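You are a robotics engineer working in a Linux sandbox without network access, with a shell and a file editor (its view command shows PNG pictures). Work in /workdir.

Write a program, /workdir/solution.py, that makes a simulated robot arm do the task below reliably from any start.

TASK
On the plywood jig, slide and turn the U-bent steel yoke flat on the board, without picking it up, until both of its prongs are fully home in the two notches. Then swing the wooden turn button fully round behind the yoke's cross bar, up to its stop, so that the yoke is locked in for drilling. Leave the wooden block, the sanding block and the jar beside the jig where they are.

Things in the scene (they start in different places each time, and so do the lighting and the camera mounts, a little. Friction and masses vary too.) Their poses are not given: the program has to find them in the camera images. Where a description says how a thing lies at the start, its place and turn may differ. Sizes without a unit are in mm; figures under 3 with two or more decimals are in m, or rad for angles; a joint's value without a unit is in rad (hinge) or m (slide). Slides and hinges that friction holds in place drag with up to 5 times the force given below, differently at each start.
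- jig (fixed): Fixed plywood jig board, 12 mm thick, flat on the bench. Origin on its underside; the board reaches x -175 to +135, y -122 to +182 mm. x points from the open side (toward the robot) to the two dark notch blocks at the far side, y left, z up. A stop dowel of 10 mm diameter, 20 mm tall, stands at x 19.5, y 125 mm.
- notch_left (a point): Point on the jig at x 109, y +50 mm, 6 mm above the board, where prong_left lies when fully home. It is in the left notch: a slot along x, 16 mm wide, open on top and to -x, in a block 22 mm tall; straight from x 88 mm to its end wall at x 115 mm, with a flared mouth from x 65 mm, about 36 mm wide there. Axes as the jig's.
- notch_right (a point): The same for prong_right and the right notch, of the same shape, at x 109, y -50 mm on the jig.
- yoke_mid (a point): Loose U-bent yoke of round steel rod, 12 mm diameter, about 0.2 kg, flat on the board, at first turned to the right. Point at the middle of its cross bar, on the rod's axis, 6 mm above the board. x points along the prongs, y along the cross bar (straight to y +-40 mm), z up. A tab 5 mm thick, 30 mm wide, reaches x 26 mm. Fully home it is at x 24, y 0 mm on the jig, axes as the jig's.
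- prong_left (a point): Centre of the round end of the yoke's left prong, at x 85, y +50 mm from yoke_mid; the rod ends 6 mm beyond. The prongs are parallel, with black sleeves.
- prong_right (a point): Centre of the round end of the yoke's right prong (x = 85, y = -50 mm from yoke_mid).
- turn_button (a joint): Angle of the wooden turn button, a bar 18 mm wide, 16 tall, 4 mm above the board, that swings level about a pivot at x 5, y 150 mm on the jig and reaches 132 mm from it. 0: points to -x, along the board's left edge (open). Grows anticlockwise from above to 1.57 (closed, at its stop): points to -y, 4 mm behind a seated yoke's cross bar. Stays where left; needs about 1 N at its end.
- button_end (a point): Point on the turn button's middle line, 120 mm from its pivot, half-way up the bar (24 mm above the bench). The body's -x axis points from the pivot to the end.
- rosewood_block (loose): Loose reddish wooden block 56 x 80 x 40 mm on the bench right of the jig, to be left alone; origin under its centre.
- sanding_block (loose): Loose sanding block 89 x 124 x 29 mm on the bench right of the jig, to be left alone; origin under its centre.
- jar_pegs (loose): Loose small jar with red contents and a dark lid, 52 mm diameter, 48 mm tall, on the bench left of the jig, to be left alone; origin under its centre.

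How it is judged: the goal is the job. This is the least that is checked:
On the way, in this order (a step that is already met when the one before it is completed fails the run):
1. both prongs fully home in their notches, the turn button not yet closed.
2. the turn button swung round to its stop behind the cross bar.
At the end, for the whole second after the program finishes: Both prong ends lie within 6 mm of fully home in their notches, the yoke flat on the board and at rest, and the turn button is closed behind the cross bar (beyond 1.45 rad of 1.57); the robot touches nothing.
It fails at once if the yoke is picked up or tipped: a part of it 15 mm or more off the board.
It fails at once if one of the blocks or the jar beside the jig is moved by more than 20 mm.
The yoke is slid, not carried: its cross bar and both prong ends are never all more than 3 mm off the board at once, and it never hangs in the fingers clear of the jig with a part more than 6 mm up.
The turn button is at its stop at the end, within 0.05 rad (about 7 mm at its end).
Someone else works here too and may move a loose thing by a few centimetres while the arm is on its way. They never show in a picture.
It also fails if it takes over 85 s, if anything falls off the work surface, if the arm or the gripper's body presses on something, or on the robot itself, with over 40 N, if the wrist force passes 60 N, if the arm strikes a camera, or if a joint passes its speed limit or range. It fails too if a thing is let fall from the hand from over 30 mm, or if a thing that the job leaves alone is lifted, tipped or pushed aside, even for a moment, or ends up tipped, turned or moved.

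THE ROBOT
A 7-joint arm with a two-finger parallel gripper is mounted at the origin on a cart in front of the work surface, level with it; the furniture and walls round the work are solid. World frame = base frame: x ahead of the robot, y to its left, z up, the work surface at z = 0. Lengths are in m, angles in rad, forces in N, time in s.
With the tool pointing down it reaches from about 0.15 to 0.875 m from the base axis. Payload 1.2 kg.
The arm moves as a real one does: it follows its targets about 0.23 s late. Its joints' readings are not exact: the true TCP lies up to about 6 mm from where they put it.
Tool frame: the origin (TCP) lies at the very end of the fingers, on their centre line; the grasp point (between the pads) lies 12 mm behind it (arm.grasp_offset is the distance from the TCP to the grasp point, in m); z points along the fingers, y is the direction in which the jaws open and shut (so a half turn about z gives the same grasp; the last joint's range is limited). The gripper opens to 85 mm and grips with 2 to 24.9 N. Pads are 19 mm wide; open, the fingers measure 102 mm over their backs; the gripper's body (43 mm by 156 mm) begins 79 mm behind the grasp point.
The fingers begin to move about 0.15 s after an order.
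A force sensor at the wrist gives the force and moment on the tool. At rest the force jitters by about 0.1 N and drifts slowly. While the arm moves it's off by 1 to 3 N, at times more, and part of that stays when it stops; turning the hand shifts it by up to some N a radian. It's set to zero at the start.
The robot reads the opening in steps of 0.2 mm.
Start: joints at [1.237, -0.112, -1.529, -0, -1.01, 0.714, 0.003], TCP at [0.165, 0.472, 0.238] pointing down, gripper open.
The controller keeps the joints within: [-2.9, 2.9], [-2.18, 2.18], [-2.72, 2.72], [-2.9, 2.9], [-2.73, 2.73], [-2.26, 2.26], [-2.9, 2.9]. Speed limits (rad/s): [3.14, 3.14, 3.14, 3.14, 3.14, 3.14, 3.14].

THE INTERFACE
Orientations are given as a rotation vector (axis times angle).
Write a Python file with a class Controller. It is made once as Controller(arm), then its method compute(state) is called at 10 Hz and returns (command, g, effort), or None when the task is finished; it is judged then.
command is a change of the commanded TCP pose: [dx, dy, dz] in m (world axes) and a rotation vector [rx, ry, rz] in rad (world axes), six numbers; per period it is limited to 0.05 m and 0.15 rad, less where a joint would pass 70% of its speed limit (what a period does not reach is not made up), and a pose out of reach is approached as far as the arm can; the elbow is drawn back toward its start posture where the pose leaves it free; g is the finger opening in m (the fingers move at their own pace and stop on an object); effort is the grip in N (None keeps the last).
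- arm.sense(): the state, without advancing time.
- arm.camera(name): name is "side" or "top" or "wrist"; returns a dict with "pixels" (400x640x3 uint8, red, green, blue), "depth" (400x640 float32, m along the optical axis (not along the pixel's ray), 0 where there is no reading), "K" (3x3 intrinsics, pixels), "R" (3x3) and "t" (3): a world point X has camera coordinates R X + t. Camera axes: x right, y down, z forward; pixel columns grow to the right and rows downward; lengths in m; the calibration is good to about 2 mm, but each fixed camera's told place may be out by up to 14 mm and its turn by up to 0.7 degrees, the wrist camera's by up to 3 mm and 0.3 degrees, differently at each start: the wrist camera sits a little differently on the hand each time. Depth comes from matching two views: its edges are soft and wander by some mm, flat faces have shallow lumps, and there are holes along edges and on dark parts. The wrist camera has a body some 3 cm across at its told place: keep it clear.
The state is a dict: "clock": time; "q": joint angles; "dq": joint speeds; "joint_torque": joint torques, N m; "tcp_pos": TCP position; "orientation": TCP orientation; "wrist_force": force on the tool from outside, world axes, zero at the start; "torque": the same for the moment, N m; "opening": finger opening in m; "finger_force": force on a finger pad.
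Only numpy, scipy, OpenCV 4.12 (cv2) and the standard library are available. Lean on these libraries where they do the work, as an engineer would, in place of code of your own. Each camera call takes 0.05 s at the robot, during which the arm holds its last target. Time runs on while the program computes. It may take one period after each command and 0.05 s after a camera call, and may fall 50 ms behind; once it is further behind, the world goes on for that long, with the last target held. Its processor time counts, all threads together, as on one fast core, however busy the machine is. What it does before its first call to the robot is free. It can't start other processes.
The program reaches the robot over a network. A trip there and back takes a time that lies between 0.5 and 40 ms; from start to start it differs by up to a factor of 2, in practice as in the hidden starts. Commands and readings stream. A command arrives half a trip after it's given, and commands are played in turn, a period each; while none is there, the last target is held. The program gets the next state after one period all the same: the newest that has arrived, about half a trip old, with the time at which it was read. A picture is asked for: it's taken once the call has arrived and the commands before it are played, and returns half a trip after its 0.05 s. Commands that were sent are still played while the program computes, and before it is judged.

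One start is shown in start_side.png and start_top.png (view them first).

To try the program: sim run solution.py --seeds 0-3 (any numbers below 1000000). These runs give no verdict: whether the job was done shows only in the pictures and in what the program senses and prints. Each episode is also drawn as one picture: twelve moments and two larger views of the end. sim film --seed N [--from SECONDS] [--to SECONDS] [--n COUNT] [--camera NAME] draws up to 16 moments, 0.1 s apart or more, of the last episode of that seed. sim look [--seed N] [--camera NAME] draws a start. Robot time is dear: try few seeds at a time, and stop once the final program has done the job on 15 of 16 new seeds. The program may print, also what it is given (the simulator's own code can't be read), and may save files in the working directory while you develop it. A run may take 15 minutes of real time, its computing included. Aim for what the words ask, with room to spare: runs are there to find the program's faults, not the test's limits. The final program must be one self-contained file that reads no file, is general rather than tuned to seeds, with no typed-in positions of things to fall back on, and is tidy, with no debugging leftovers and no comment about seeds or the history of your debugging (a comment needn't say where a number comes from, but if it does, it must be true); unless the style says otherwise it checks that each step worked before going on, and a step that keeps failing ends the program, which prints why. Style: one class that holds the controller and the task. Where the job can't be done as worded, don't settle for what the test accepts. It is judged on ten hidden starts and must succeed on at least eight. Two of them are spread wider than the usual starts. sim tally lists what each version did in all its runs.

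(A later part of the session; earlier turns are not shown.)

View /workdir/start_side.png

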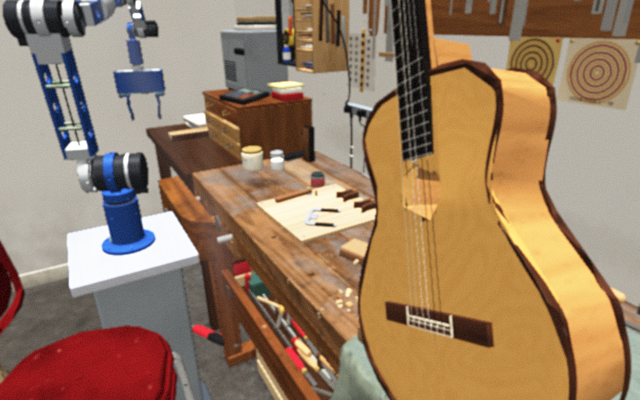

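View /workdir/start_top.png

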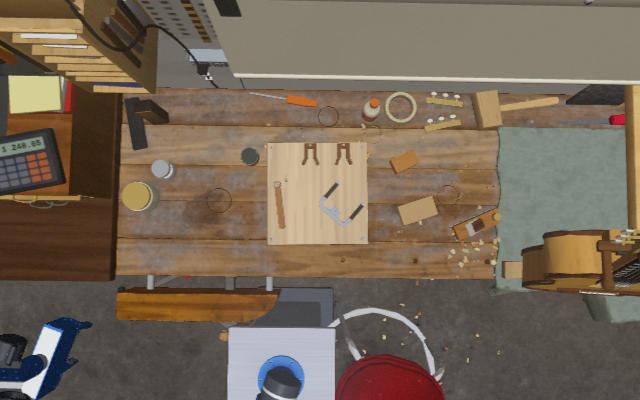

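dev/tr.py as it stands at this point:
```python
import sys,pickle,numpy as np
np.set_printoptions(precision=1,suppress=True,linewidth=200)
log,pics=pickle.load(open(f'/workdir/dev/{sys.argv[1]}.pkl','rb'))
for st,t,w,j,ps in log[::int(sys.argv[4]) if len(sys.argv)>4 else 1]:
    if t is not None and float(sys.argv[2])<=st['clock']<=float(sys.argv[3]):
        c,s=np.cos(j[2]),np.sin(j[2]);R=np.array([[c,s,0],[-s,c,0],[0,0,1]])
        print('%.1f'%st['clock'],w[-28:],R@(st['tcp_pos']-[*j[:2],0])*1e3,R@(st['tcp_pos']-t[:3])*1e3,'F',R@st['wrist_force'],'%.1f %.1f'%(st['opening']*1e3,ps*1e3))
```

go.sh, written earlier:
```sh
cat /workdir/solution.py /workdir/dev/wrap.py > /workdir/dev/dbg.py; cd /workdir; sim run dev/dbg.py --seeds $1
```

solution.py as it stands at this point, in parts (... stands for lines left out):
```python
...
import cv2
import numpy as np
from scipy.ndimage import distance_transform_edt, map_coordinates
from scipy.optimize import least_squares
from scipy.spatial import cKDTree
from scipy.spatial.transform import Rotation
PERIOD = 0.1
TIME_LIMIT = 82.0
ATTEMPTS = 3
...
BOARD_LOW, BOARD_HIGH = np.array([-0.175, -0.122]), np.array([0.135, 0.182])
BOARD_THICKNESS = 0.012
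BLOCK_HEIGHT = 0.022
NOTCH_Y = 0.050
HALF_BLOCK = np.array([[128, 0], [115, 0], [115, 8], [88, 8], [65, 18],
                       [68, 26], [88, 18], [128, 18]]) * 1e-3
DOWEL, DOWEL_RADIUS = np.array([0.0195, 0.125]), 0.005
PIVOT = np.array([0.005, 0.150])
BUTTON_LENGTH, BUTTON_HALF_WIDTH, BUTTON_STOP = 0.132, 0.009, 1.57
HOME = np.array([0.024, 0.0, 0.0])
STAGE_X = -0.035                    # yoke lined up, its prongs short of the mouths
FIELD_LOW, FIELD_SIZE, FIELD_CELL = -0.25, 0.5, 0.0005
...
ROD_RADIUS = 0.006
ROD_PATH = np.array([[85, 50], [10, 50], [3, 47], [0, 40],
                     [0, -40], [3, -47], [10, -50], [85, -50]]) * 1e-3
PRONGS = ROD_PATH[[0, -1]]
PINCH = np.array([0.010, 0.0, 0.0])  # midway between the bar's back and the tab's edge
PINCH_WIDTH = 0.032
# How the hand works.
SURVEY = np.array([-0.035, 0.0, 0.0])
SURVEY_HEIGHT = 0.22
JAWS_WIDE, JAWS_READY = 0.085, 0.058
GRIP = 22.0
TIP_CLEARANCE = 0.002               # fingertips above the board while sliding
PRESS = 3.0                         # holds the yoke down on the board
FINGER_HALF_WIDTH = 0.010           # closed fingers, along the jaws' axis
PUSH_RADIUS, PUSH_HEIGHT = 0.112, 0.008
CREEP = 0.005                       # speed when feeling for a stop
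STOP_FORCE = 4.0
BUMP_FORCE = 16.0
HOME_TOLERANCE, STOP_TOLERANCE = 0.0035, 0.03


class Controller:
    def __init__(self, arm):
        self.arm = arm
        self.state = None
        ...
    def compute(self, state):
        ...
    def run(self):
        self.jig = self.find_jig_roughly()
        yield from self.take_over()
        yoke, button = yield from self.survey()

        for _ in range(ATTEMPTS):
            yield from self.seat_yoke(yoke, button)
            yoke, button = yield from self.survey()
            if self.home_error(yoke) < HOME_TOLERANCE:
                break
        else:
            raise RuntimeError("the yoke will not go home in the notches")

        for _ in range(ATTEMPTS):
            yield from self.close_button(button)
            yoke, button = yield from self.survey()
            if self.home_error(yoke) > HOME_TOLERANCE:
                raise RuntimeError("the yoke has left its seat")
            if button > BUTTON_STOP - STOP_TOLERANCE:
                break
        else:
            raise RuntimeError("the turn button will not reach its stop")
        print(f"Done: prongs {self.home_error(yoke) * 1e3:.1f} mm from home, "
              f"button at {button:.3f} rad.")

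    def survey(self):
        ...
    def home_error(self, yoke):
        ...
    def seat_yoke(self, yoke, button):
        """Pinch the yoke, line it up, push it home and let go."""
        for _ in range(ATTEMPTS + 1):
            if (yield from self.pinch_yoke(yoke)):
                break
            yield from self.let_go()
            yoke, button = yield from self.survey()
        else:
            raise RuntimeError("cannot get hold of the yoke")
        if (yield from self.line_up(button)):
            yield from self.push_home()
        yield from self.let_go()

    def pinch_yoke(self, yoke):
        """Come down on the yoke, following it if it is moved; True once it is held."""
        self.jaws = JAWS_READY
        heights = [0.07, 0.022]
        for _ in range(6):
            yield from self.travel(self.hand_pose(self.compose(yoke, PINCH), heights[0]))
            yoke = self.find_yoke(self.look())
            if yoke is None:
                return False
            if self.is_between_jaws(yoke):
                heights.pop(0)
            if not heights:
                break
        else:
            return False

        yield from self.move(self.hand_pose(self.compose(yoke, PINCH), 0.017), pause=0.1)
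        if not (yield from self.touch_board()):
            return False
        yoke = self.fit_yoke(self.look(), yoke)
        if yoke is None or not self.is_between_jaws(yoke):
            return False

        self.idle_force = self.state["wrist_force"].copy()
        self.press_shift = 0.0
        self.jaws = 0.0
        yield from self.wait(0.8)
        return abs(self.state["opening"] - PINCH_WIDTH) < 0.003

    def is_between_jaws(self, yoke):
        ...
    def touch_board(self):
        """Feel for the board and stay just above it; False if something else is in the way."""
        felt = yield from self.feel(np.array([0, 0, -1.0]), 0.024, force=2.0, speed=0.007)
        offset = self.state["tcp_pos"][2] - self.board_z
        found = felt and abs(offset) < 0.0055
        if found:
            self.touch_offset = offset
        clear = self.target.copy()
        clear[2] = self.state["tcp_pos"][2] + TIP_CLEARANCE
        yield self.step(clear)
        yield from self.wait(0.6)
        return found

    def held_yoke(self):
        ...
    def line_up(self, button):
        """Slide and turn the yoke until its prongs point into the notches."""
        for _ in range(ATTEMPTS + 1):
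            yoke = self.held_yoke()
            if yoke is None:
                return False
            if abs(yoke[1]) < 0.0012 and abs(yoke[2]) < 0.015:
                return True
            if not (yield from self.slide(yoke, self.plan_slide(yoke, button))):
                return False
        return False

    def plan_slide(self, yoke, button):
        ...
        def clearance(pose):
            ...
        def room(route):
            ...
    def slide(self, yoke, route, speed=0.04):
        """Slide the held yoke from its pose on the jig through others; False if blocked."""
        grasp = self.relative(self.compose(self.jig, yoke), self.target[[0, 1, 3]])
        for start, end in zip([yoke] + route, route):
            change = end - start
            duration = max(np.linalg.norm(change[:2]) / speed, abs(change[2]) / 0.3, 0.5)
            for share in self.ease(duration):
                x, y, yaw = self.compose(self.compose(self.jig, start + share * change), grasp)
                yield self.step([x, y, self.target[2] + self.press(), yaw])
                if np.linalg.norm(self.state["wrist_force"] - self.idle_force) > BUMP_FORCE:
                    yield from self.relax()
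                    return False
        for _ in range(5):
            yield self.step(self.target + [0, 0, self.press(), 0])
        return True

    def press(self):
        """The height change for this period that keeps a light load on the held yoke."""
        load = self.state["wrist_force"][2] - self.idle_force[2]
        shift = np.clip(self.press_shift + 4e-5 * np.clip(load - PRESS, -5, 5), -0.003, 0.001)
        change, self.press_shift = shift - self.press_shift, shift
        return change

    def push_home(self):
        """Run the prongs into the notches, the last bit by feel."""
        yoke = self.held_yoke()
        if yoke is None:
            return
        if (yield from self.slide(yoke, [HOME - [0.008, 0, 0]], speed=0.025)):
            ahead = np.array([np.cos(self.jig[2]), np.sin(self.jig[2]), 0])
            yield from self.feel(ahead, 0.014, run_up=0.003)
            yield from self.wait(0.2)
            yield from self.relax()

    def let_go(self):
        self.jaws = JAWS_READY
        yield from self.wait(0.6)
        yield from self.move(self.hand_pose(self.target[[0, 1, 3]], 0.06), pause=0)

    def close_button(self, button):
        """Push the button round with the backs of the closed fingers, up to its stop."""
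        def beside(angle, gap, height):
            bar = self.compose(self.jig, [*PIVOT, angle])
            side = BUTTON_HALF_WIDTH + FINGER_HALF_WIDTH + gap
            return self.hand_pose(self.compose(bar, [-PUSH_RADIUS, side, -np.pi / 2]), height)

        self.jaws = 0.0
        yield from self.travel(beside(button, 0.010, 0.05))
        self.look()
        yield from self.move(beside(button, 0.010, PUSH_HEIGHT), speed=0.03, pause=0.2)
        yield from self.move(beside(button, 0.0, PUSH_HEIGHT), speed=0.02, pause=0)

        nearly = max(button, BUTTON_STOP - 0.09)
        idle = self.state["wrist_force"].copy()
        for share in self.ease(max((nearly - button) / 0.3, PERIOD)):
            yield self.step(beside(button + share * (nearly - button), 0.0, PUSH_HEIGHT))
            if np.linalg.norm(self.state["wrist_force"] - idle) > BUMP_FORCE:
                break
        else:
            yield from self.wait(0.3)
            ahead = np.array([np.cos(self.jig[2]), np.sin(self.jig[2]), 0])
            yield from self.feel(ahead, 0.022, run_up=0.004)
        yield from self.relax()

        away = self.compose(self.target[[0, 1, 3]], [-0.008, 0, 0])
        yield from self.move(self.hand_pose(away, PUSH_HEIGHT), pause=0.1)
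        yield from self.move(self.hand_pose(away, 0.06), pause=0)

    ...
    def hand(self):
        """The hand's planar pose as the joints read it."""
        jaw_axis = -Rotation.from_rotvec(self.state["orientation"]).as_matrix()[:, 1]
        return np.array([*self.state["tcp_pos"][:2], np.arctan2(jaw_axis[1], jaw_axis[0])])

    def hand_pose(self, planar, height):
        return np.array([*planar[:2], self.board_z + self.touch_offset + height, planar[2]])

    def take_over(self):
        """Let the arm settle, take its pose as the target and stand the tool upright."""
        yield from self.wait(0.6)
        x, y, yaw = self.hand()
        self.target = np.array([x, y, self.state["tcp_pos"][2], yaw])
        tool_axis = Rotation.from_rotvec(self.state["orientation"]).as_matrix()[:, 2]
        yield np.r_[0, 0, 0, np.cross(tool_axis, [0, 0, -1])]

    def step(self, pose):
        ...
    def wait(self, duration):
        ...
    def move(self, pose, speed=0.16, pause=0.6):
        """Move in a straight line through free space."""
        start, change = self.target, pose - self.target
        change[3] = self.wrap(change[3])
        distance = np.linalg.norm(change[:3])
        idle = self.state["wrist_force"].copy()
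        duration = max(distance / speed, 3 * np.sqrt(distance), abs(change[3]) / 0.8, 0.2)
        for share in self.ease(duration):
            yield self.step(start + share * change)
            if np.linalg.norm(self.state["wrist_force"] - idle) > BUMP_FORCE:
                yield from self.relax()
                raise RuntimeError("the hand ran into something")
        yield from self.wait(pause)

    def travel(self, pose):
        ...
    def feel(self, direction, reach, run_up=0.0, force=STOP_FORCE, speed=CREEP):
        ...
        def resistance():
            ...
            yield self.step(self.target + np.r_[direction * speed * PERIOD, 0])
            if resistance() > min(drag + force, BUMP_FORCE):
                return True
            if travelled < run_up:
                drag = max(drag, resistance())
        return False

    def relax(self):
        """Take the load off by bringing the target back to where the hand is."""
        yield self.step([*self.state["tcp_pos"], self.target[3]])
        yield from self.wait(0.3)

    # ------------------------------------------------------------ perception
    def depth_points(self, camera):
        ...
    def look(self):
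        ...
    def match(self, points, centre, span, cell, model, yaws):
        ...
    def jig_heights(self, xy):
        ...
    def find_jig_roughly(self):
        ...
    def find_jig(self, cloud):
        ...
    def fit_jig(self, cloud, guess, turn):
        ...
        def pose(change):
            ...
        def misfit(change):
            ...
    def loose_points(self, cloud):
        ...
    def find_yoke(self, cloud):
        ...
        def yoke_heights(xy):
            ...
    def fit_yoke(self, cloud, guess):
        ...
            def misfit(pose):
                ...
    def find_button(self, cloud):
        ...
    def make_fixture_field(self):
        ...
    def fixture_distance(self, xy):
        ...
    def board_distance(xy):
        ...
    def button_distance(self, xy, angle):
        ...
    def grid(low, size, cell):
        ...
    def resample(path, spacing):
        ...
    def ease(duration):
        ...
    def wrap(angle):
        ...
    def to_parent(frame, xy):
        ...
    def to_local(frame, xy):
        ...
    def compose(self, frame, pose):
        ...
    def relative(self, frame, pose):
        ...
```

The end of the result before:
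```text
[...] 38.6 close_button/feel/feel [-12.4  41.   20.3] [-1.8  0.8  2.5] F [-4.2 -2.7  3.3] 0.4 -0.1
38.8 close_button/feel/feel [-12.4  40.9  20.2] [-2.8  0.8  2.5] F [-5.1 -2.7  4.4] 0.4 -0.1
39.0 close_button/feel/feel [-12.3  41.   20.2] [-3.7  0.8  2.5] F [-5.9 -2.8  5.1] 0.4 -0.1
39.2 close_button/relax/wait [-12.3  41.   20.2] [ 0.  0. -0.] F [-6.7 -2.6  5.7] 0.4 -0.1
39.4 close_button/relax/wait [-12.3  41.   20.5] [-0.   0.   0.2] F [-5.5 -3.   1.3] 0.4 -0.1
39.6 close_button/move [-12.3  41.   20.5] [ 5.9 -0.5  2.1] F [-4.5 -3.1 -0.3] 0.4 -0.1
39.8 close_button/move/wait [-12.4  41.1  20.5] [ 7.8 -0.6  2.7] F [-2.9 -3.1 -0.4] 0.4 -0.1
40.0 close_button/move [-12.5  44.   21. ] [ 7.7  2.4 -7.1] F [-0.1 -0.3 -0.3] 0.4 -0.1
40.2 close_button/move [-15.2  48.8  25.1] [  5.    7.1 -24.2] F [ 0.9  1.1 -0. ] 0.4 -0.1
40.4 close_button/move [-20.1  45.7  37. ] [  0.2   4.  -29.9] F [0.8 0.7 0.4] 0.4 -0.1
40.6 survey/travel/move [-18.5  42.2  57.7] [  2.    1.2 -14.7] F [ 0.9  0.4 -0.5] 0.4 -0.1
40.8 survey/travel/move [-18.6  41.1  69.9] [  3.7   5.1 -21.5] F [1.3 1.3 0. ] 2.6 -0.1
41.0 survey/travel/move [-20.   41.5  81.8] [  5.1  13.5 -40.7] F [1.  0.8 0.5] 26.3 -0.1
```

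```bash
cd /workdir; python3 - <<'E'
s=open('solution.py').read()
def rep(a,b):
    global s
    assert s.count(a)==1,a
    s=s.replace(a,b)
rep("""        yield from self.take_over()
        yoke, button = yield from self.survey()
""","""        yield from self.take_over()
        yoke, button = yield from self.survey()
        yield from self.take_over()     # the arm only closes on its target once it has moved
""")
rep('''        """Let the arm settle, take its pose as the target and stand the tool upright."""
        yield from self.wait(0.6)
''','''        """Take the resting hand's pose as the target and stand the tool upright."""
        yield from self.wait(0.3)
''')
rep("""        if (yield from self.line_up(button)):
            yield from self.push_home()
""","""        lined_up = yield from self.line_up(button)
        if lined_up is not None:
            yield from self.push_home(lined_up)
""")
rep('''        """Slide and turn the yoke until its prongs point into the notches."""
        for _ in range(ATTEMPTS + 1):
            yoke = self.held_yoke()
            if yoke is None:
                return False
            if abs(yoke[1]) < 0.0012 and abs(yoke[2]) < 0.015:
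                return True
            if not (yield from self.slide(yoke, self.plan_slide(yoke, button))):
                return False
        return False
''','''        """Slide and turn the yoke until its prongs point into the notches; its pose or None."""
        for _ in range(ATTEMPTS + 1):
            yoke = self.held_yoke()
            if yoke is None or (abs(yoke[1]) < 0.002 and abs(yoke[2]) < 0.02):
                return yoke
            if not (yield from self.slide(yoke, self.plan_slide(yoke, button))):
                break
        return None
''')
rep('''    def push_home(self):
        """Run the prongs into the notches, the last bit by feel."""
        yoke = self.held_yoke()
        if yoke is None:
            return
''','''    def push_home(self, yoke):
        """Run the prongs into the notches, the last bit by feel."""
''')
rep("""            ahead = np.array([np.cos(self.jig[2]), np.sin(self.jig[2]), 0])
            yield from self.feel(ahead, 0.014, run_up=0.003)
            yield from self.wait(0.2)
""","""            yield from self.feel(self.ahead(), 0.018, self.idle_force, SEAT_FORCE)
""")
rep("""        yield from self.wait(0.8)
        return abs(self.state["opening"] - PINCH_WIDTH) < 0.003
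""","""        yield from self.wait(0.7)
        if abs(self.state["opening"] - PINCH_WIDTH) > 0.003:
            return False
        yield from self.keep_pressing(1.2)
        return True
""")
rep("""        for _ in range(5):
            yield self.step(self.target + [0, 0, self.press(), 0])
        return True
""","""        yield from self.keep_pressing(0.5)
        return True

    def keep_pressing(self, duration):
        for _ in range(round(duration / PERIOD)):
            yield self.step(self.target + [0, 0, self.press(), 0])
""")
rep("""        felt = yield from self.feel(np.array([0, 0, -1.0]), 0.024, force=2.0, speed=0.007)
""","""        felt = yield from self.feel(np.array([0, 0, -1.0]), 0.024,
                                    self.state["wrist_force"], TOUCH_FORCE)
""")
rep("""        yield from self.wait(0.6)
        return found""","""        yield from self.wait(1.0)
        return found""")
rep("""        nearly = max(button, BUTTON_STOP - 0.09)
        idle = self.state["wrist_force"].copy()
""","""        nearly = max(button, BUTTON_STOP - 0.07)
""")
rep("""        yield from self.move(beside(button, 0.0, PUSH_HEIGHT), speed=0.02, pause=0)
""","""        idle = self.state["wrist_force"].copy()
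        yield from self.move(beside(button, 0.0, PUSH_HEIGHT), speed=0.02, pause=0)
""")
rep("""            yield from self.wait(0.3)
            ahead = np.array([np.cos(self.jig[2]), np.sin(self.jig[2]), 0])
            yield from self.feel(ahead, 0.022, run_up=0.004)
""","""            yield from self.feel(self.ahead(), 0.025, idle, STOP_FORCE)
""")
a=s.index("    def feel("); b=s.index("    def relax(")
s=s[:a]+'''    def feel(self, direction, reach, idle, force):
        """Creep on until the resistance is force more than in the idle reading; True if it is."""
        for _ in range(round(reach / (CREEP * PERIOD))):
            yield self.step(self.target + np.r_[direction * CREEP * PERIOD, 0])
            if (idle - self.state["wrist_force"]) @ direction > force:
                return True
        return False

'''+s[b:]
rep("""    def take_over(self):""",'''    def ahead(self):
        """The jig's x axis."""
        return np.array([np.cos(self.jig[2]), np.sin(self.jig[2]), 0])

    def take_over(self):''')
rep("""CREEP = 0.005                       # speed when feeling for a stop
STOP_FORCE = 4.0
BUMP_FORCE = 16.0
HOME_TOLERANCE, STOP_TOLERANCE = 0.0035, 0.03""","""CREEP = 0.007                       # speed when feeling for a stop
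TOUCH_FORCE = 2.0                   # fingertips on the board
SEAT_FORCE = 6.0                    # prongs on the notches' end walls
STOP_FORCE = 9.0                    # button on its dowel; well over the hinge's greatest drag
BUMP_FORCE = 18.0                   # something is in the way
HOME_TOLERANCE, STOP_TOLERANCE = 0.004, 0.03""")
rep("FINGER_HALF_WIDTH = 0.010","FINGER_HALF_WIDTH = 0.009")
open('solution.py','w').write(s)
E
bash dev/go.sh 2-5
```

```text
seed 2: ran (44.13 s, 0.92 s of it while the program computed)
  peaks (forces smoothed over 0.04 s; joint_speed as a share of its limit): {'wrist_N': 12.4, 'joint_speed': 0.45}
  printed:
    5.0 jig [575.2   7.   -9.4] yoke [-75.3   7.  -47.1] inhand [-45.2  -6.1 -48.6] tip 225.9 off 0.0 open 84.6 tops [11.7 12.1 11.7 11.6 11.9]
       button 0.077
    7.5 jig [575.2   7.   -9.4] yoke [-78.1   6.3 -47.2] inhand [-1.7 -2.9 -0. ] tip 70.3 off 0.0 open 58.1 tops [11.9 11.7 11.6 11.6 12. ]
    8.9 jig [575.2   7.   -9.4] yoke [-78.3   6.2 -47.4] inhand [-0.1 -0.4 -0.2] tip 22.2 off 0.0 open 58.1 tops [12.  11.9 11.7 11.6 11.7]
    12.1   feel True [-0.6 -0.3  2.5] [-71.4  -1.  -47.1]
    13.2 jig [575.2   7.   -9.4] yoke [-78.4   6.2 -47.4] inhand [ 0.8  1.5 -0. ] tip 0.9 off 1.0 open 58.1 tops [11.9 12.  11.8 11.8 11.9]
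    15.2 jig [570.9   6.2  -9.4] yoke [-71.6   7.5 -47.4] inhand [1.4 0.9 0.1] tip 1.7 off 1.0 open 31.6 tops [11.9 12.1 11.7 11.8 12. ]
    18.6 jig [573.3   6.8  -9.4] yoke [-37.7  -1.9   0. ] inhand [1.4 1.  0.1] tip 1.7 off 1.0 open 31.6 tops [12.  12.1 11.8 11.8 12. ]
    23.5   feel True [-6.9  1.1  5.9] [33.3 -0.9 -0.1]
    27.2 jig [574.6   7.3  -9.4] yoke [24.5  0.2 -0.1] inhand [70.8  0.5 -0.1] tip 219.5 off 1.0 open 84.6 tops [11.8 11.9 11.4 11.9 11.8]
       button 0.079
    39.2   feel True [-10.2  -2.1   5.7] [-14.7  38.8  -3.6]
    42.6 jig [574.7   7.2  -9.4] yoke [24.1  0.4 -0.1] inhand [69.2  0.6 -0. ] tip 219.6 off 1.0 open 84.6 tops [12.  11.9 11.  11.7 11.3]
       button 1.566
    Done: prongs 0.3 mm from home, button at 1.566 rad.
    log run_586_11
seed 3: ran (43.01 s, 0.89 s of it while the program computed)
  peaks (forces smoothed over 0.04 s; joint_speed as a share of its limit): {'wrist_N': 11.75, 'joint_speed': 0.44}
  printed:
    5.0 jig [565.7  19.9   1.9] yoke [-87.   -2.  -44.7] inhand [-44.9   5.1 -46.9] tip 223.8 off 0.0 open 84.6 tops [11.6 11.8 11.6 11.8 11.5]
       button 0.197
    7.5 jig [565.7  19.9   1.9] yoke [-87.9  -2.9 -44.6] inhand [-0.3 -1.6  0.2] tip 70.4 off 0.0 open 58.1 tops [12.1 11.8 11.7 11.5 11.9]
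    8.9 jig [565.7  19.9   1.9] yoke [-88.5  -3.  -44.4] inhand [-0.4 -0.6  0.2] tip 22.3 off 0.0 open 58.1 tops [12.1 12.  11.7 11.7 11.8]
    12.3   feel True [-0.6 -0.5  4. ] [-81.2  -9.9 -44.2]
    13.4 jig [565.7  19.9   1.9] yoke [-88.4  -2.9 -44.6] inhand [-0.   0.1 -0.2] tip -0.0 off -0.8 open 58.1 tops [12.1 11.8 11.8 11.7 11.7]
    15.5 jig [563.6  18.5   1.9] yoke [-86.1  -2.5 -44.2] inhand [ 0.9 -0.4  0.2] tip 0.7 off -0.8 open 31.6 tops [13.3 13.5 12.7 12.3 12.6]
    18.7 jig [564.1  19.6   1.9] yoke [-38.6  -0.7   0. ] inhand [ 1.  -0.8  0.3] tip -0.3 off -0.8 open 31.6 tops [11.9 11.9 11.7 11.7 11.9]
    23.2   feel True [-6.4  0.   6.1] [33.5  0.9  0.2]
    26.9 jig [565.8  19.9   1.9] yoke [24.3  0.9  0.1] inhand [71.   0.9  0.1] tip 219.3 off -0.8 open 84.6 tops [11.5 11.6 11.5 11.2 11.6]
       button 0.193
    38.1   feel True [-8.7 -4.   5.9] [-14.5  38.6  -4. ]
    41.5 jig [565.7  20.    1.9] yoke [24.4  0.9 -0.1] inhand [69.3  1.2 -0.1] tip 219.6 off -0.8 open 84.6 tops [11.9 11.5 11.4 11.6 11.9]
       button 1.565
    Done: prongs 1.0 mm from home, button at 1.565 rad.
    log run_564_7
seed 4: ran (43.77 s, 1.07 s of it while the program computed)
  peaks (forces smoothed over 0.04 s; joint_speed as a share of its limit): {'wrist_N': 13.25, 'joint_speed': 0.47}
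  printed:
    4.7 jig [528.   -4.6  -9.5] yoke [-74.4  -3.9 -44.3] inhand [-20.4 -22.6 -41.8] tip 227.7 off 0.0 open 84.6 tops [11.7 11.9 11.7 12.  11.8]
       button 0.227
    7.2 jig [528.   -4.6  -9.5] yoke [-75.7  -4.9 -44.1] inhand [-0.3 -1.9  0.2] tip 70.4 off 0.0 open 58.1 tops [12.1 11.7 11.9 11.8 11.6]
    8.6 jig [528.   -4.6  -9.5] yoke [-75.9  -4.9 -44.1] inhand [-0.2 -0.4  0. ] tip 22.2 off 0.0 open 58.1 tops [12.  11.9 11.8 11.8 11.9]
    11.5   feel True [-0.3  1.5  2.8] [-68.6 -11.8 -43.9]
    12.6 jig [528.   -4.6  -9.5] yoke [-75.8  -4.9 -44.3] inhand [ 1.   1.5 -0.1] tip 1.0 off 3.0 open 58.1 tops [12.  11.9 11.7 11.5 11.8]
    14.6 jig [525.8  -6.   -9.5] yoke [-71.9  -3.2 -44.1] inhand [ 0.9  0.4 -0. ] tip 1.9 off 3.0 open 31.6 tops [12.  12.1 11.8 11.7 12. ]
    17.9 jig [526.2  -4.8  -9.5] yoke [-35.9  -2.1   0.3] inhand [0.9 0.3 0.1] tip 1.9 off 3.0 open 31.6 tops [12.  12.  11.7 11.6 12. ]
    19.0 jig [526.3  -4.8  -9.5] yoke [-34.9  -0.6  -0.2] inhand [0.9 0.3 0.1] tip 1.8 off 3.0 open 31.6 tops [12.1 11.9 11.8 11.8 11.9]
    23.8   feel True [-6.6  0.8  7.9] [33.7  0.1 -0. ]
    27.5 jig [528.   -4.8  -9.3] yoke [23.8  1.  -0.1] inhand [70.5  1.3  0.1] tip 219.6 off 3.0 open 84.6 tops [12.  12.2 11.4 11.7 12. ]
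       button 0.227
    38.9   feel True [-10.2  -2.6   7.1] [-14.6  38.2  -3.7]
    42.3 jig [527.8  -4.6  -9.3] yoke [24.3  0.6  0.5] inhand [69.   1.1  0.5] tip 219.7 off 3.0 open 84.6 tops [11.8 11.8 11.8 11.7 12.2]
       button 1.565
    Done: prongs 1.5 mm from home, button at 1.565 rad.
    log run_517_4
seed 5: ran (44.86 s, 1.07 s of it while the program computed)
  peaks (forces smoothed over 0.04 s; joint_speed as a share of its limit): {'wrist_N': 10.11, 'joint_speed': 0.44}
  printed:
    5.0 jig [610.5  25.8  -5. ] yoke [-88.3  -3.4 -47.4] inhand [-48.4 -10.3 -48.5] tip 227.1 off 0.0 open 84.6 tops [11.9 11.7 11.4 11.6 12.1]
       button 0.022
    7.5 jig [610.5  25.8  -5. ] yoke [-88.1  -5.7 -47.6] inhand [ 1.7 -1.8 -0.1] tip 70.2 off 0.0 open 58.1 tops [11.7 12.1 11.6 11.9 12. ]
    8.9 jig [610.5  25.8  -5. ] yoke [-88.4  -5.7 -47.5] inhand [-0.4 -0.4  0.1] tip 22.2 off 0.0 open 58.1 tops [11.9 11.9 11.7 11.7 11.7]
    11.9   feel True [ 0.3 -0.1  3.8] [-81.4 -12.9 -47. ]
    13.1 jig [610.5  25.8  -5. ] yoke [-88.4  -5.7 -47.7] inhand [ 0.9  1.6 -0.1] tip 0.4 off 2.0 open 58.1 tops [11.8 12.  11.8 11.7 11.8]
    15.1 jig [609.5  23.2  -5. ] yoke [-84.6  -3.  -47.5] inhand [ 1.6  1.5 -0.1] tip 1.6 off 2.0 open 31.6 tops [12.3 12.6 12.  11.8 12. ]
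    18.6 jig [609.   25.7  -5. ] yoke [-34.9  -3.1   0.1] inhand [1.5 1.5 0. ] tip 1.4 off 2.0 open 31.6 tops [12.  12.2 11.9 11.6 12.1]
    19.7 jig [609.1  25.7  -5. ] yoke [-34.4  -0.3  -0.1] inhand [ 1.6  1.6 -0.1] tip 1.3 off 2.0 open 31.6 tops [12.1 12.1 11.7 11.7 12. ]
    24.5   feel True [-6.4  0.2  4.5] [33.1 -1.3  0. ]
    28.2 jig [610.4  25.7  -5. ] yoke [24.1  0.4  0.2] inhand [70.5  0.8  0.2] tip 219.5 off 2.0 open 84.6 tops [11.7 11.9 11.6 11.1 11.9]
       button 0.021
    40.0   feel True [-8.1 -4.3  3.7] [-15.2  39.   -3.6]
    43.4 jig [610.3  25.8  -5. ] yoke [24.3  0.4  0.2] inhand [69.3  0.6  0.1] tip 219.6 off 2.0 open 84.6 tops [11.8 11.9 12.  11.7 12. ]
       button 1.568
    Done: prongs 0.8 mm from home, button at 1.568 rad.
    log run_610_25
seed 2 drawn, picture: /workdir/pics/film_7_2.png
seed 3 drawn, picture: /workdir/pics/film_7_3.png
seed 4 drawn, picture: /workdir/pics/film_7_4.png
seed 5 drawn, picture: /workdir/pics/film_7_5.png
4 run
```

```bash
cd /workdir; python3 dev/tr.py run_564_7 11.9 25 1 | awk 'NR<45 || NR%3==0'; python3 dev/tr.py run_610_25 11.6 16 2; python3 dev/tr.py run_586_11 35 41 2
```

```text
11.9 h_yoke/touch_board/feel/feel [-81.3 -10.   11.5] [ 0.1 -0.   2.3] F [ 0.2 -0.  -0.4] 58.1 0.0
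12.0 h_yoke/touch_board/feel/feel [-81.3 -10.   10.8] [0.1 0.  2.3] F [-0.  -0.3 -0.5] 58.1 0.0
12.1 h_yoke/touch_board/feel/feel [-81.3 -10.   10.1] [ 0.1 -0.   2.3] F [ 0.2 -0.3 -0.4] 58.1 0.0
12.2 h_yoke/touch_board/feel/feel [-81.3 -10.    9.6] [ 0.1 -0.   2.5] F [-0.1 -0.3  1.6] 58.1 0.0
12.3 _yoke/pinch_yoke/touch_board [-81.2  -9.9   9.6] [ 0.2  0.1 -2. ] F [-0.6 -0.4  4. ] 58.1 0.0
12.4 /pinch_yoke/touch_board/wait [-81.1  -9.8   9.6] [ 0.2  0.2 -2. ] F [-1.1 -0.5  6.3] 58.1 0.0
12.5 /pinch_yoke/touch_board/wait [-81.1  -9.8   9.6] [ 0.2  0.2 -2. ] F [-1.2 -0.3  6.2] 58.1 0.0
12.6 /pinch_yoke/touch_board/wait [-81.1  -9.9   9.6] [ 0.2  0.1 -2. ] F [-0.5 -0.7  5.6] 58.1 0.0
12.7 /pinch_yoke/touch_board/wait [-81.2 -10.    9.6] [ 0.1  0.  -2.1] F [-0.5 -0.5  5.2] 58.1 0.0
12.8 /pinch_yoke/touch_board/wait [-81.3 -10.    9.6] [ 0.1  0.  -2. ] F [-0.3 -0.5  5.1] 58.1 0.0
12.9 /pinch_yoke/touch_board/wait [-81.3 -10.    9.6] [ 0.1  0.  -2. ] F [-0.1 -0.5  4.9] 58.1 0.0
13.0 /pinch_yoke/touch_board/wait [-81.3 -10.    9.6] [ 0.1  0.  -2. ] F [-0.2 -0.5  4.8] 58.1 0.0
13.1 /pinch_yoke/touch_board/wait [-81.3 -10.    9.6] [ 0.1  0.  -2. ] F [-0.2 -0.5  4.8] 58.1 0.0
13.2 /pinch_yoke/touch_board/wait [-81.3 -10.    9.6] [ 0. -0. -2.] F [-0.2 -0.5  4.8] 58.1 0.0
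13.3 /pinch_yoke/touch_board/wait [-81.3 -10.    9.6] [ 0.1  0.  -2. ] F [-0.2 -0.5  4.8] 58.1 0.0
13.4 seat_yoke/pinch_yoke/wait [-81.3 -10.    9.6] [ 0.  0. -2.] F [-0.  -0.5  4.7] 58.1 0.0
13.7 seat_yoke/pinch_yoke/wait [-81.3 -10.    9.6] [ 0.1  0.  -2.1] F [-0.1 -0.4  4.7] 58.1 0.0
13.8 seat_yoke/pinch_yoke/wait [-82.1  -9.3   9.5] [-0.7  0.6 -2.1] F [-1.6  1.2  5.6] 55.9 0.0
13.9 seat_yoke/pinch_yoke/wait [-84.7  -6.    9.3] [-3.4  4.  -2.3] F [-3.3  1.8  3.1] 45.0 0.0
14.0 seat_yoke/pinch_yoke/wait [-84.4  -6.1   9.4] [-3.   3.9 -2.2] F [-1.8  1.   3.9] 32.4 0.0
14.1 seat_yoke/pinch_yoke/wait [-84.5  -5.9   9.4] [-3.1  4.1 -2.2] F [-2.4  1.9  4.3] 31.6 0.0
14.2 seat_yoke/pinch_yoke/wait [-84.4  -6.1   9.4] [-3.   3.8 -2.2] F [-2.5  2.9  2.3] 31.6 0.0
14.3 oke/pinch_yoke/keep_pressing [-83.8  -7.2   9.4] [-2.5  2.8 -2. ] F [-2.1  2.4 -0.3] 31.6 -0.2
14.4 oke/pinch_yoke/keep_pressing [-81.3 -10.1   9.6] [ 0.  -0.1 -1.6] F [ 0.1 -0.5 -3.1] 31.6 -0.4
14.5 oke/pinch_yoke/keep_pressing [-80.  -12.2   9.8] [ 1.3 -2.2 -1.2] F [ 0.2 -0.1 -3.3] 31.6 -0.6
14.6 oke/pinch_yoke/keep_pressing [-81.  -13.8  10. ] [ 0.3 -3.8 -0.8] F [-0.6 -0.4 -3.7] 31.6 -0.8
14.7 oke/pinch_yoke/keep_pressing [-80.4 -14.4  10.3] [ 1.  -4.4 -0.4] F [ 0.1 -0.3 -3.5] 31.6 -1.0
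14.8 oke/pinch_yoke/keep_pressing [-81.4 -13.1  10.2] [-0.  -3.1 -0.2] F [-0.3 -0.  -3.4] 31.6 -1.2
14.9 oke/pinch_yoke/keep_pressing [-81.2 -12.1  10.3] [ 0.2 -2.1  0.1] F [ 0.1 -0.7 -3.2] 31.6 -1.4
15.0 oke/pinch_yoke/keep_pressing [-81.5 -11.2  10.2] [-0.1 -1.2  0.2] F [-0.  -0.1 -3.5] 31.6 -1.6
15.1 oke/pinch_yoke/keep_pressing [-81.5 -10.6  10.3] [-0.1 -0.6  0.4] F [-0.3 -0.7 -3.4] 31.6 -1.8
15.2 oke/pinch_yoke/keep_pressing [-81.3 -10.2  10.3] [ 0.  -0.2  0.7] F [ 0.1 -0.5 -3.1] 31.6 -2.0
15.3 oke/pinch_yoke/keep_pressing [-81.4  -9.9  10.3] [-0.1  0.1  0.9] F [-0.1 -0.5 -3.2] 31.6 -2.2
15.4 oke/pinch_yoke/keep_pressing [-81.4  -9.9  10.3] [-0.1  0.1  1.1] F [ 0.  -0.4 -3.2] 31.6 -2.4
15.5 seat_yoke/line_up/slide [-79.3  -8.6  10.3] [-0.3  0.1  1.3] F [ 0.1 -0.5 -3.3] 31.6 -2.6
15.7 seat_yoke/line_up/slide [-78.9  -8.6  10.3] [-0.6  0.   1.5] F [ 0.4 -0.5 -3.2] 31.6 -2.8
15.8 seat_yoke/line_up/slide [-78.8  -8.5  10.1] [-1.6 -0.1  1.5] F [ 0.4 -0.6 -3.2] 31.6 -3.0
15.9 seat_yoke/line_up/slide [-78.9  -8.5   9.5] [-3.2 -0.3  0.9] F [ 0.  -0.5 -0.4] 31.6 -3.0
16.0 seat_yoke/line_up/slide [-78.7  -8.4   9.5] [-4.8 -0.4  0.9] F [-1.2 -0.6  1.1] 31.6 -3.0
16.1 seat_yoke/line_up/slide [-78.4  -8.1   9.4] [-6.7 -0.5  0.8] F [-2.2 -0.5  2.9] 31.6 -3.0
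16.2 seat_yoke/line_up/slide [-77.9  -7.8   9.4] [-8.6 -0.5  0.8] F [-2.9 -0.4  5.7] 31.6 -3.0
16.3 seat_yoke/line_up/slide [-77.2  -7.4   9.3] [-10.5  -0.5   0.7] F [-4.3 -0.3  6.3] 31.6 -3.0
16.4 seat_yoke/line_up/slide [-76.   -7.    9.3] [-12.1  -0.6   0.7] F [-5.9 -0.3  7.3] 31.6 -3.0
16.5 seat_yoke/line_up/slide [-73.8  -6.6   9.3] [-12.8  -0.7   0.7] F [-5.5 -0.3  6.7] 31.6 -3.0
16.6 seat_yoke/line_up/slide [-71.2  -6.3   9.3] [-13.2  -0.8   0.7] F [-6.  -0.2  7.2] 31.6 -3.0
16.9 seat_yoke/line_up/slide [-62.6  -4.9   9.3] [-13.9  -1.1   0.7] F [-5.4  0.8  6.8] 31.6 -3.0
17.2 seat_yoke/line_up/slide [-53.3  -3.4   9.3] [-13.3  -1.1   0.7] F [-4.9 -0.4  5.9] 31.6 -3.0
17.5 seat_yoke/line_up/slide [-44.4  -1.8   9.3] [-11.7  -0.8   0.6] F [-5.3 -0.2  5.6] 31.6 -3.0
17.8 seat_yoke/line_up/slide [-36.9  -0.3   9.2] [-9.3 -0.3  0.6] F [-5.   0.7  5.9] 31.6 -3.0
18.1 seat_yoke/line_up/slide [-31.5   0.7   9.2] [-5.8  0.4  0.6] F [-4.7 -0.5  6.2] 31.6 -3.0
18.4 /line_up/slide/keep_pressing [-29.2   1.2   9.2] [-3.5  0.9  0.6] F [-4.7 -0.1  5.8] 31.6 -3.0
18.7 seat_yoke/push_home/slide [-29.5   0.2   9.2] [-3.6  0.9  0.6] F [-4.7 -0.   5.5] 31.6 -3.0
19.2 seat_yoke/push_home/slide [-29.2   0.2   9.2] [-7.6  0.9  0.6] F [-5.3 -0.2  5.8] 31.6 -3.0
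19.5 seat_yoke/push_home/slide [-25.2   0.2   9.2] [-12.    0.8   0.6] F [-5.1 -0.3  5.7] 31.6 -3.0
19.8 seat_yoke/push_home/slide [-17.4   0.3   9.2] [-14.6   0.7   0.6] F [-4.8 -0.6  5.7] 31.6 -3.0
20.1 seat_yoke/push_home/slide [-7.1  0.4  9.1] [-15.5   0.7   0.5] F [-5.2 -0.2  5.1] 31.6 -3.0
20.4 seat_yoke/push_home/slide [3.8 0.5 9.1] [-14.5   0.7   0.5] F [-5.3 -0.4  5.2] 31.6 -3.0
20.7 seat_yoke/push_home/slide [13.8  0.7  9.1] [-11.7   0.8   0.5] F [-5.5 -0.4  5.3] 31.6 -3.0
21.0 seat_yoke/push_home/slide [21.2  0.8  9.1] [-7.1  0.9  0.4] F [-5.   0.1  5.2] 31.6 -3.0
21.3 ush_home/slide/keep_pressing [24.4  0.8  9. ] [-3.8  0.9  0.4] F [-5.1 -0.2  5.5] 31.6 -3.0
21.6 eat_yoke/push_home/feel/feel [24.9  0.8  9. ] [-4.1  0.9  0.4] F [-5.  -0.3  5.3] 31.6 -3.0
21.9 eat_yoke/push_home/feel/feel [25.7  0.8  9. ] [-5.4  0.9  0.4] F [-4.8 -0.1  5.4] 31.6 -3.0
22.2 eat_yoke/push_home/feel/feel [27.5  0.9  9. ] [-5.7  1.   0.4] F [-4.9 -0.1  5.2] 31.6 -3.0
22.5 eat_yoke/push_home/feel/feel [29.6  0.9  9. ] [-5.7  0.9  0.4] F [-5.1  0.1  5.3] 31.6 -3.0
22.8 eat_yoke/push_home/feel/feel [31.7  0.9  9. ] [-5.7  1.   0.4] F [-4.7  0.2  5.1] 31.6 -3.0
23.1 eat_yoke/push_home/feel/feel [33.4  0.9  9. ] [-6.1  1.   0.4] F [-5.4 -0.1  5.6] 31.6 -3.0
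23.4 at_yoke/push_home/relax/wait [33.5  1.   9.1] [0.1 0.1 0. ] F [-6.4  0.1  4.2] 31.6 -3.0
23.7 seat_yoke/let_go/wait [33.9  1.1  9.1] [0.5 0.2 0.1] F [-3.8 -0.   3.7] 31.6 -3.0
24.0 seat_yoke/let_go/wait [39.6  1.   9.9] [6.1 0.1 0.9] F [ 0.8 -0.3 -0. ] 55.5 -3.0
24.3 seat_yoke/let_go/move [35.2  0.9  9.5] [ 1.8 -0.  -9. ] F [0.3 0.1 1.1] 57.9 -3.0
24.6 seat_yoke/let_go/move [30.1  0.8 15.1] [ -3.4  -0.1 -35.3] F [ 0.   0.2 -0.1] 58.1 -3.0
24.9 seat_yoke/let_go/move [33.2  0.8 46.5] [ -0.2  -0.1 -22.9] F [-0.3  0.2 -0.1] 58.1 -3.0
11.7 h_yoke/touch_board/feel/feel [-81.6 -13.1  10.7] [0.  0.  2.3] F [1.1 0.2 0.2] 58.1 0.0
11.8 h_yoke/touch_board/feel/feel [-81.6 -13.1   9.5] [ 0.1 -0.   2.5] F [ 0.4 -0.   1.5] 58.1 0.0
12.1 /pinch_yoke/touch_board/wait [-81.5 -13.    9.4] [ 0.2  0.1 -2. ] F [-0.3  0.1  6. ] 58.1 0.0
12.2 /pinch_yoke/touch_board/wait [-81.5 -13.    9.4] [ 0.2  0.1 -2. ] F [ 0.2 -0.   5.5] 58.1 0.0
12.4 /pinch_yoke/touch_board/wait [-81.6 -13.    9.4] [ 0.1  0.1 -2. ] F [ 0.8 -0.2  4.8] 58.1 0.0
12.7 /pinch_yoke/touch_board/wait [-81.7 -13.2   9.5] [-0.  -0.1 -2. ] F [ 1.1 -0.3  4. ] 58.1 0.0
12.8 /pinch_yoke/touch_board/wait [-81.8 -13.2   9.5] [-0.1 -0.2 -1.9] F [ 0.9 -0.1  1.1] 58.1 0.0
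13.1 seat_yoke/pinch_yoke/wait [-83.5 -13.5   9.9] [-1.8 -0.4 -1.6] F [ 0.7  0.  -0.2] 58.1 0.0
13.4 seat_yoke/pinch_yoke/wait [-83.4 -13.5  10.6] [-1.7 -0.4 -0.9] F [ 1.  -0.2 -0.2] 55.9 0.0
13.6 seat_yoke/pinch_yoke/wait [-83.6 -13.3  10.7] [-1.9 -0.2 -0.7] F [0.3 0.9 0. ] 32.2 0.0
13.8 seat_yoke/pinch_yoke/wait [-83.5 -13.3  10.8] [-1.8 -0.3 -0.7] F [ 1.  -0.2 -1.5] 31.6 0.0
14.0 oke/pinch_yoke/keep_pressing [-83.3 -13.3  11. ] [-1.6 -0.2 -0.1] F [ 1.  -0.2 -1.8] 31.6 -0.4
14.2 oke/pinch_yoke/keep_pressing [-83.1 -13.3  11.2] [-1.4 -0.2  0.4] F [ 0.9 -0.1 -1.8] 31.6 -0.8
14.4 oke/pinch_yoke/keep_pressing [-82.5 -13.2  11.2] [-0.9 -0.1  0.8] F [ 0.9 -0.1 -2.1] 31.6 -1.1
14.6 oke/pinch_yoke/keep_pressing [-81.7 -13.1  11.2] [0.  0.  1.3] F [ 0.8 -0.1 -1.9] 31.6 -1.5
14.8 oke/pinch_yoke/keep_pressing [-81.1 -13.   11.3] [0.5 0.1 1.7] F [ 0.7 -0.2 -1.9] 31.6 -1.9
15.0 oke/pinch_yoke/keep_pressing [-80.8 -13.   11.3] [0.9 0.1 2.1] F [ 0.7 -0.1 -1.5] 31.6 -2.3
15.3 seat_yoke/line_up/slide [-80.  -10.3  10.7] [0.2 0.  1.7] F [ 0.  -0.1  1.7] 31.6 -2.5
15.6 seat_yoke/line_up/slide [-79.9 -10.2  10.6] [-2.1 -0.2  1.4] F [-0.7 -0.2  6.6] 31.6 -2.3
15.8 seat_yoke/line_up/slide [-79.2 -10.2  10.6] [-4.8 -0.6  1.1] F [-1.5 -0.2  7.5] 31.6 -1.9
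15.9 seat_yoke/line_up/slide [-77.3 -10.1  10.6] [-7.3 -1.   0.7] F [-2.1 -0.3  7.2] 31.6 -1.6
35.1 close_button [-76.1  69.1  17.8] [-13.5  10.2   0.4] F [-0.8  2.3 -0.6] 0.4 -0.5
35.3 close_button [-69.4  62.5  17.8] [-14.2   8.7   0.4] F [-0.7  2.1 -0.1] 0.4 -0.5
35.5 close_button [-62.5  56.8  17.8] [-14.5   7.1   0.4] F [-1.2  2.8 -0. ] 0.4 -0.5
35.7 close_button [-57.   51.4  17.7] [-15.8   5.    0.3] F [-1.   2.3 -0.1] 0.4 -0.5
35.9 close_button [-50.2  47.6  17.7] [-15.1   3.7   0.3] F [-1.3  2.  -0. ] 0.4 -0.5
36.1 close_button [-43.9  44.5  17.7] [-14.1   2.4   0.3] F [-2.   2.6  0.3] 0.4 -0.5
36.3 close_button [-38.   42.1  17.7] [-12.4   1.4   0.3] F [-2.1  1.8  1. ] 0.4 -0.5
36.5 close_button [-30.8  39.9  17.6] [-8.2 -0.   0.1] F [-1.9  0.3  2.2] 0.4 -0.5
36.7 close_button [-25.7  38.6  17.6] [-4.6 -1.   0.1] F [-2.8 -0.7  2.5] 0.4 -0.5
36.9 close_button/feel/feel [-22.3  37.9  17.5] [-2.1 -1.7  0.1] F [-2.4 -0.7  2.3] 0.4 -0.5
37.1 close_button/feel/feel [-20.7  37.6  17.4] [-1.9 -2.  -0. ] F [-2.2 -0.5  2.3] 0.4 -0.5
37.3 close_button/feel/feel [-19.1  37.4  17.5] [-1.7 -2.2  0. ] F [-2.4 -0.2  2.5] 0.4 -0.5
37.5 close_button/feel/feel [-18.5  37.7  17.1] [-2.6 -1.9 -0.4] F [-2.7 -1.4  2.1] 0.4 -0.5
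37.7 close_button/feel/feel [-16.9  37.5  17. ] [-2.4 -2.  -0.4] F [-2.3 -1.5  1.3] 0.4 -0.5
37.9 close_button/feel/feel [-16.1  38.2  16.8] [-2.9 -1.4 -0.6] F [-2.6 -2.6  1.2] 0.4 -0.5
38.1 close_button/feel/feel [-15.   38.9  16.7] [-3.3 -0.6 -0.7] F [-2.6 -2.9  0.1] 0.4 -0.5
38.3 close_button/feel/feel [-15.   38.9  16.7] [-4.6 -0.6 -0.7] F [-4.1 -3.7  1.1] 0.4 -0.5
38.5 close_button/feel/feel [-14.9  38.8  16.7] [-5.9 -0.8 -0.7] F [-5.4 -3.6  1.9] 0.4 -0.5
38.7 close_button/feel/feel [-14.9  38.8  16.7] [-7.3 -0.7 -0.7] F [-6.7 -3.7  3.2] 0.4 -0.5
38.9 close_button/feel/feel [-14.8  38.8  16.8] [-8.6 -0.8 -0.7] F [-7.8 -3.7  4.4] 0.4 -0.5
39.1 close_button/feel/feel [-14.8  38.8  16.7] [-10.   -0.8  -0.7] F [-9.1 -3.6  5.2] 0.4 -0.5
39.3 close_button/relax/wait [-14.8  38.8  16.7] [-0. -0. -0.] F [-10.1  -3.9   6.2] 0.4 -0.5
39.5 close_button/relax/wait [-14.8  38.8  16.8] [-0.  0.  0.] F [-7.  -2.9  2.3] 0.4 -0.5
39.7 close_button/move [-14.8  38.8  16.7] [ 5.9 -0.4 -0.5] F [-5.5 -2.9  1.5] 0.4 -0.5
39.9 close_button/move/wait [-14.9  39.   16.8] [ 7.8 -0.4 -0.7] F [-3.  -3.1 -0.8] 0.4 -0.5
40.1 close_button/move [-15.6  44.6  19.1] [ 7.1  5.3 -8.6] F [0.3 0.2 0.1] 0.4 -0.5
40.3 close_button/move [-21.3  43.3  22.2] [  1.4   4.  -26.8] F [ 0.1 -0.1 -0.3] 0.4 -0.5
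40.5 close_button/move [-25.2  38.5  34.2] [ -2.4  -0.9 -32.4] F [-0.5 -0.2 -0.3] 0.4 -0.5
40.7 survey/travel/move [-22.6  38.8  55.1] [  0.3   0.1 -17.1] F [0.2 0.  0.8] 0.4 -0.5
40.9 survey/travel/move [-22.9  39.1  67.2] [  1.5   5.1 -23.9] F [ 0.3  0.1 -0.5] 2.6 -0.5
```

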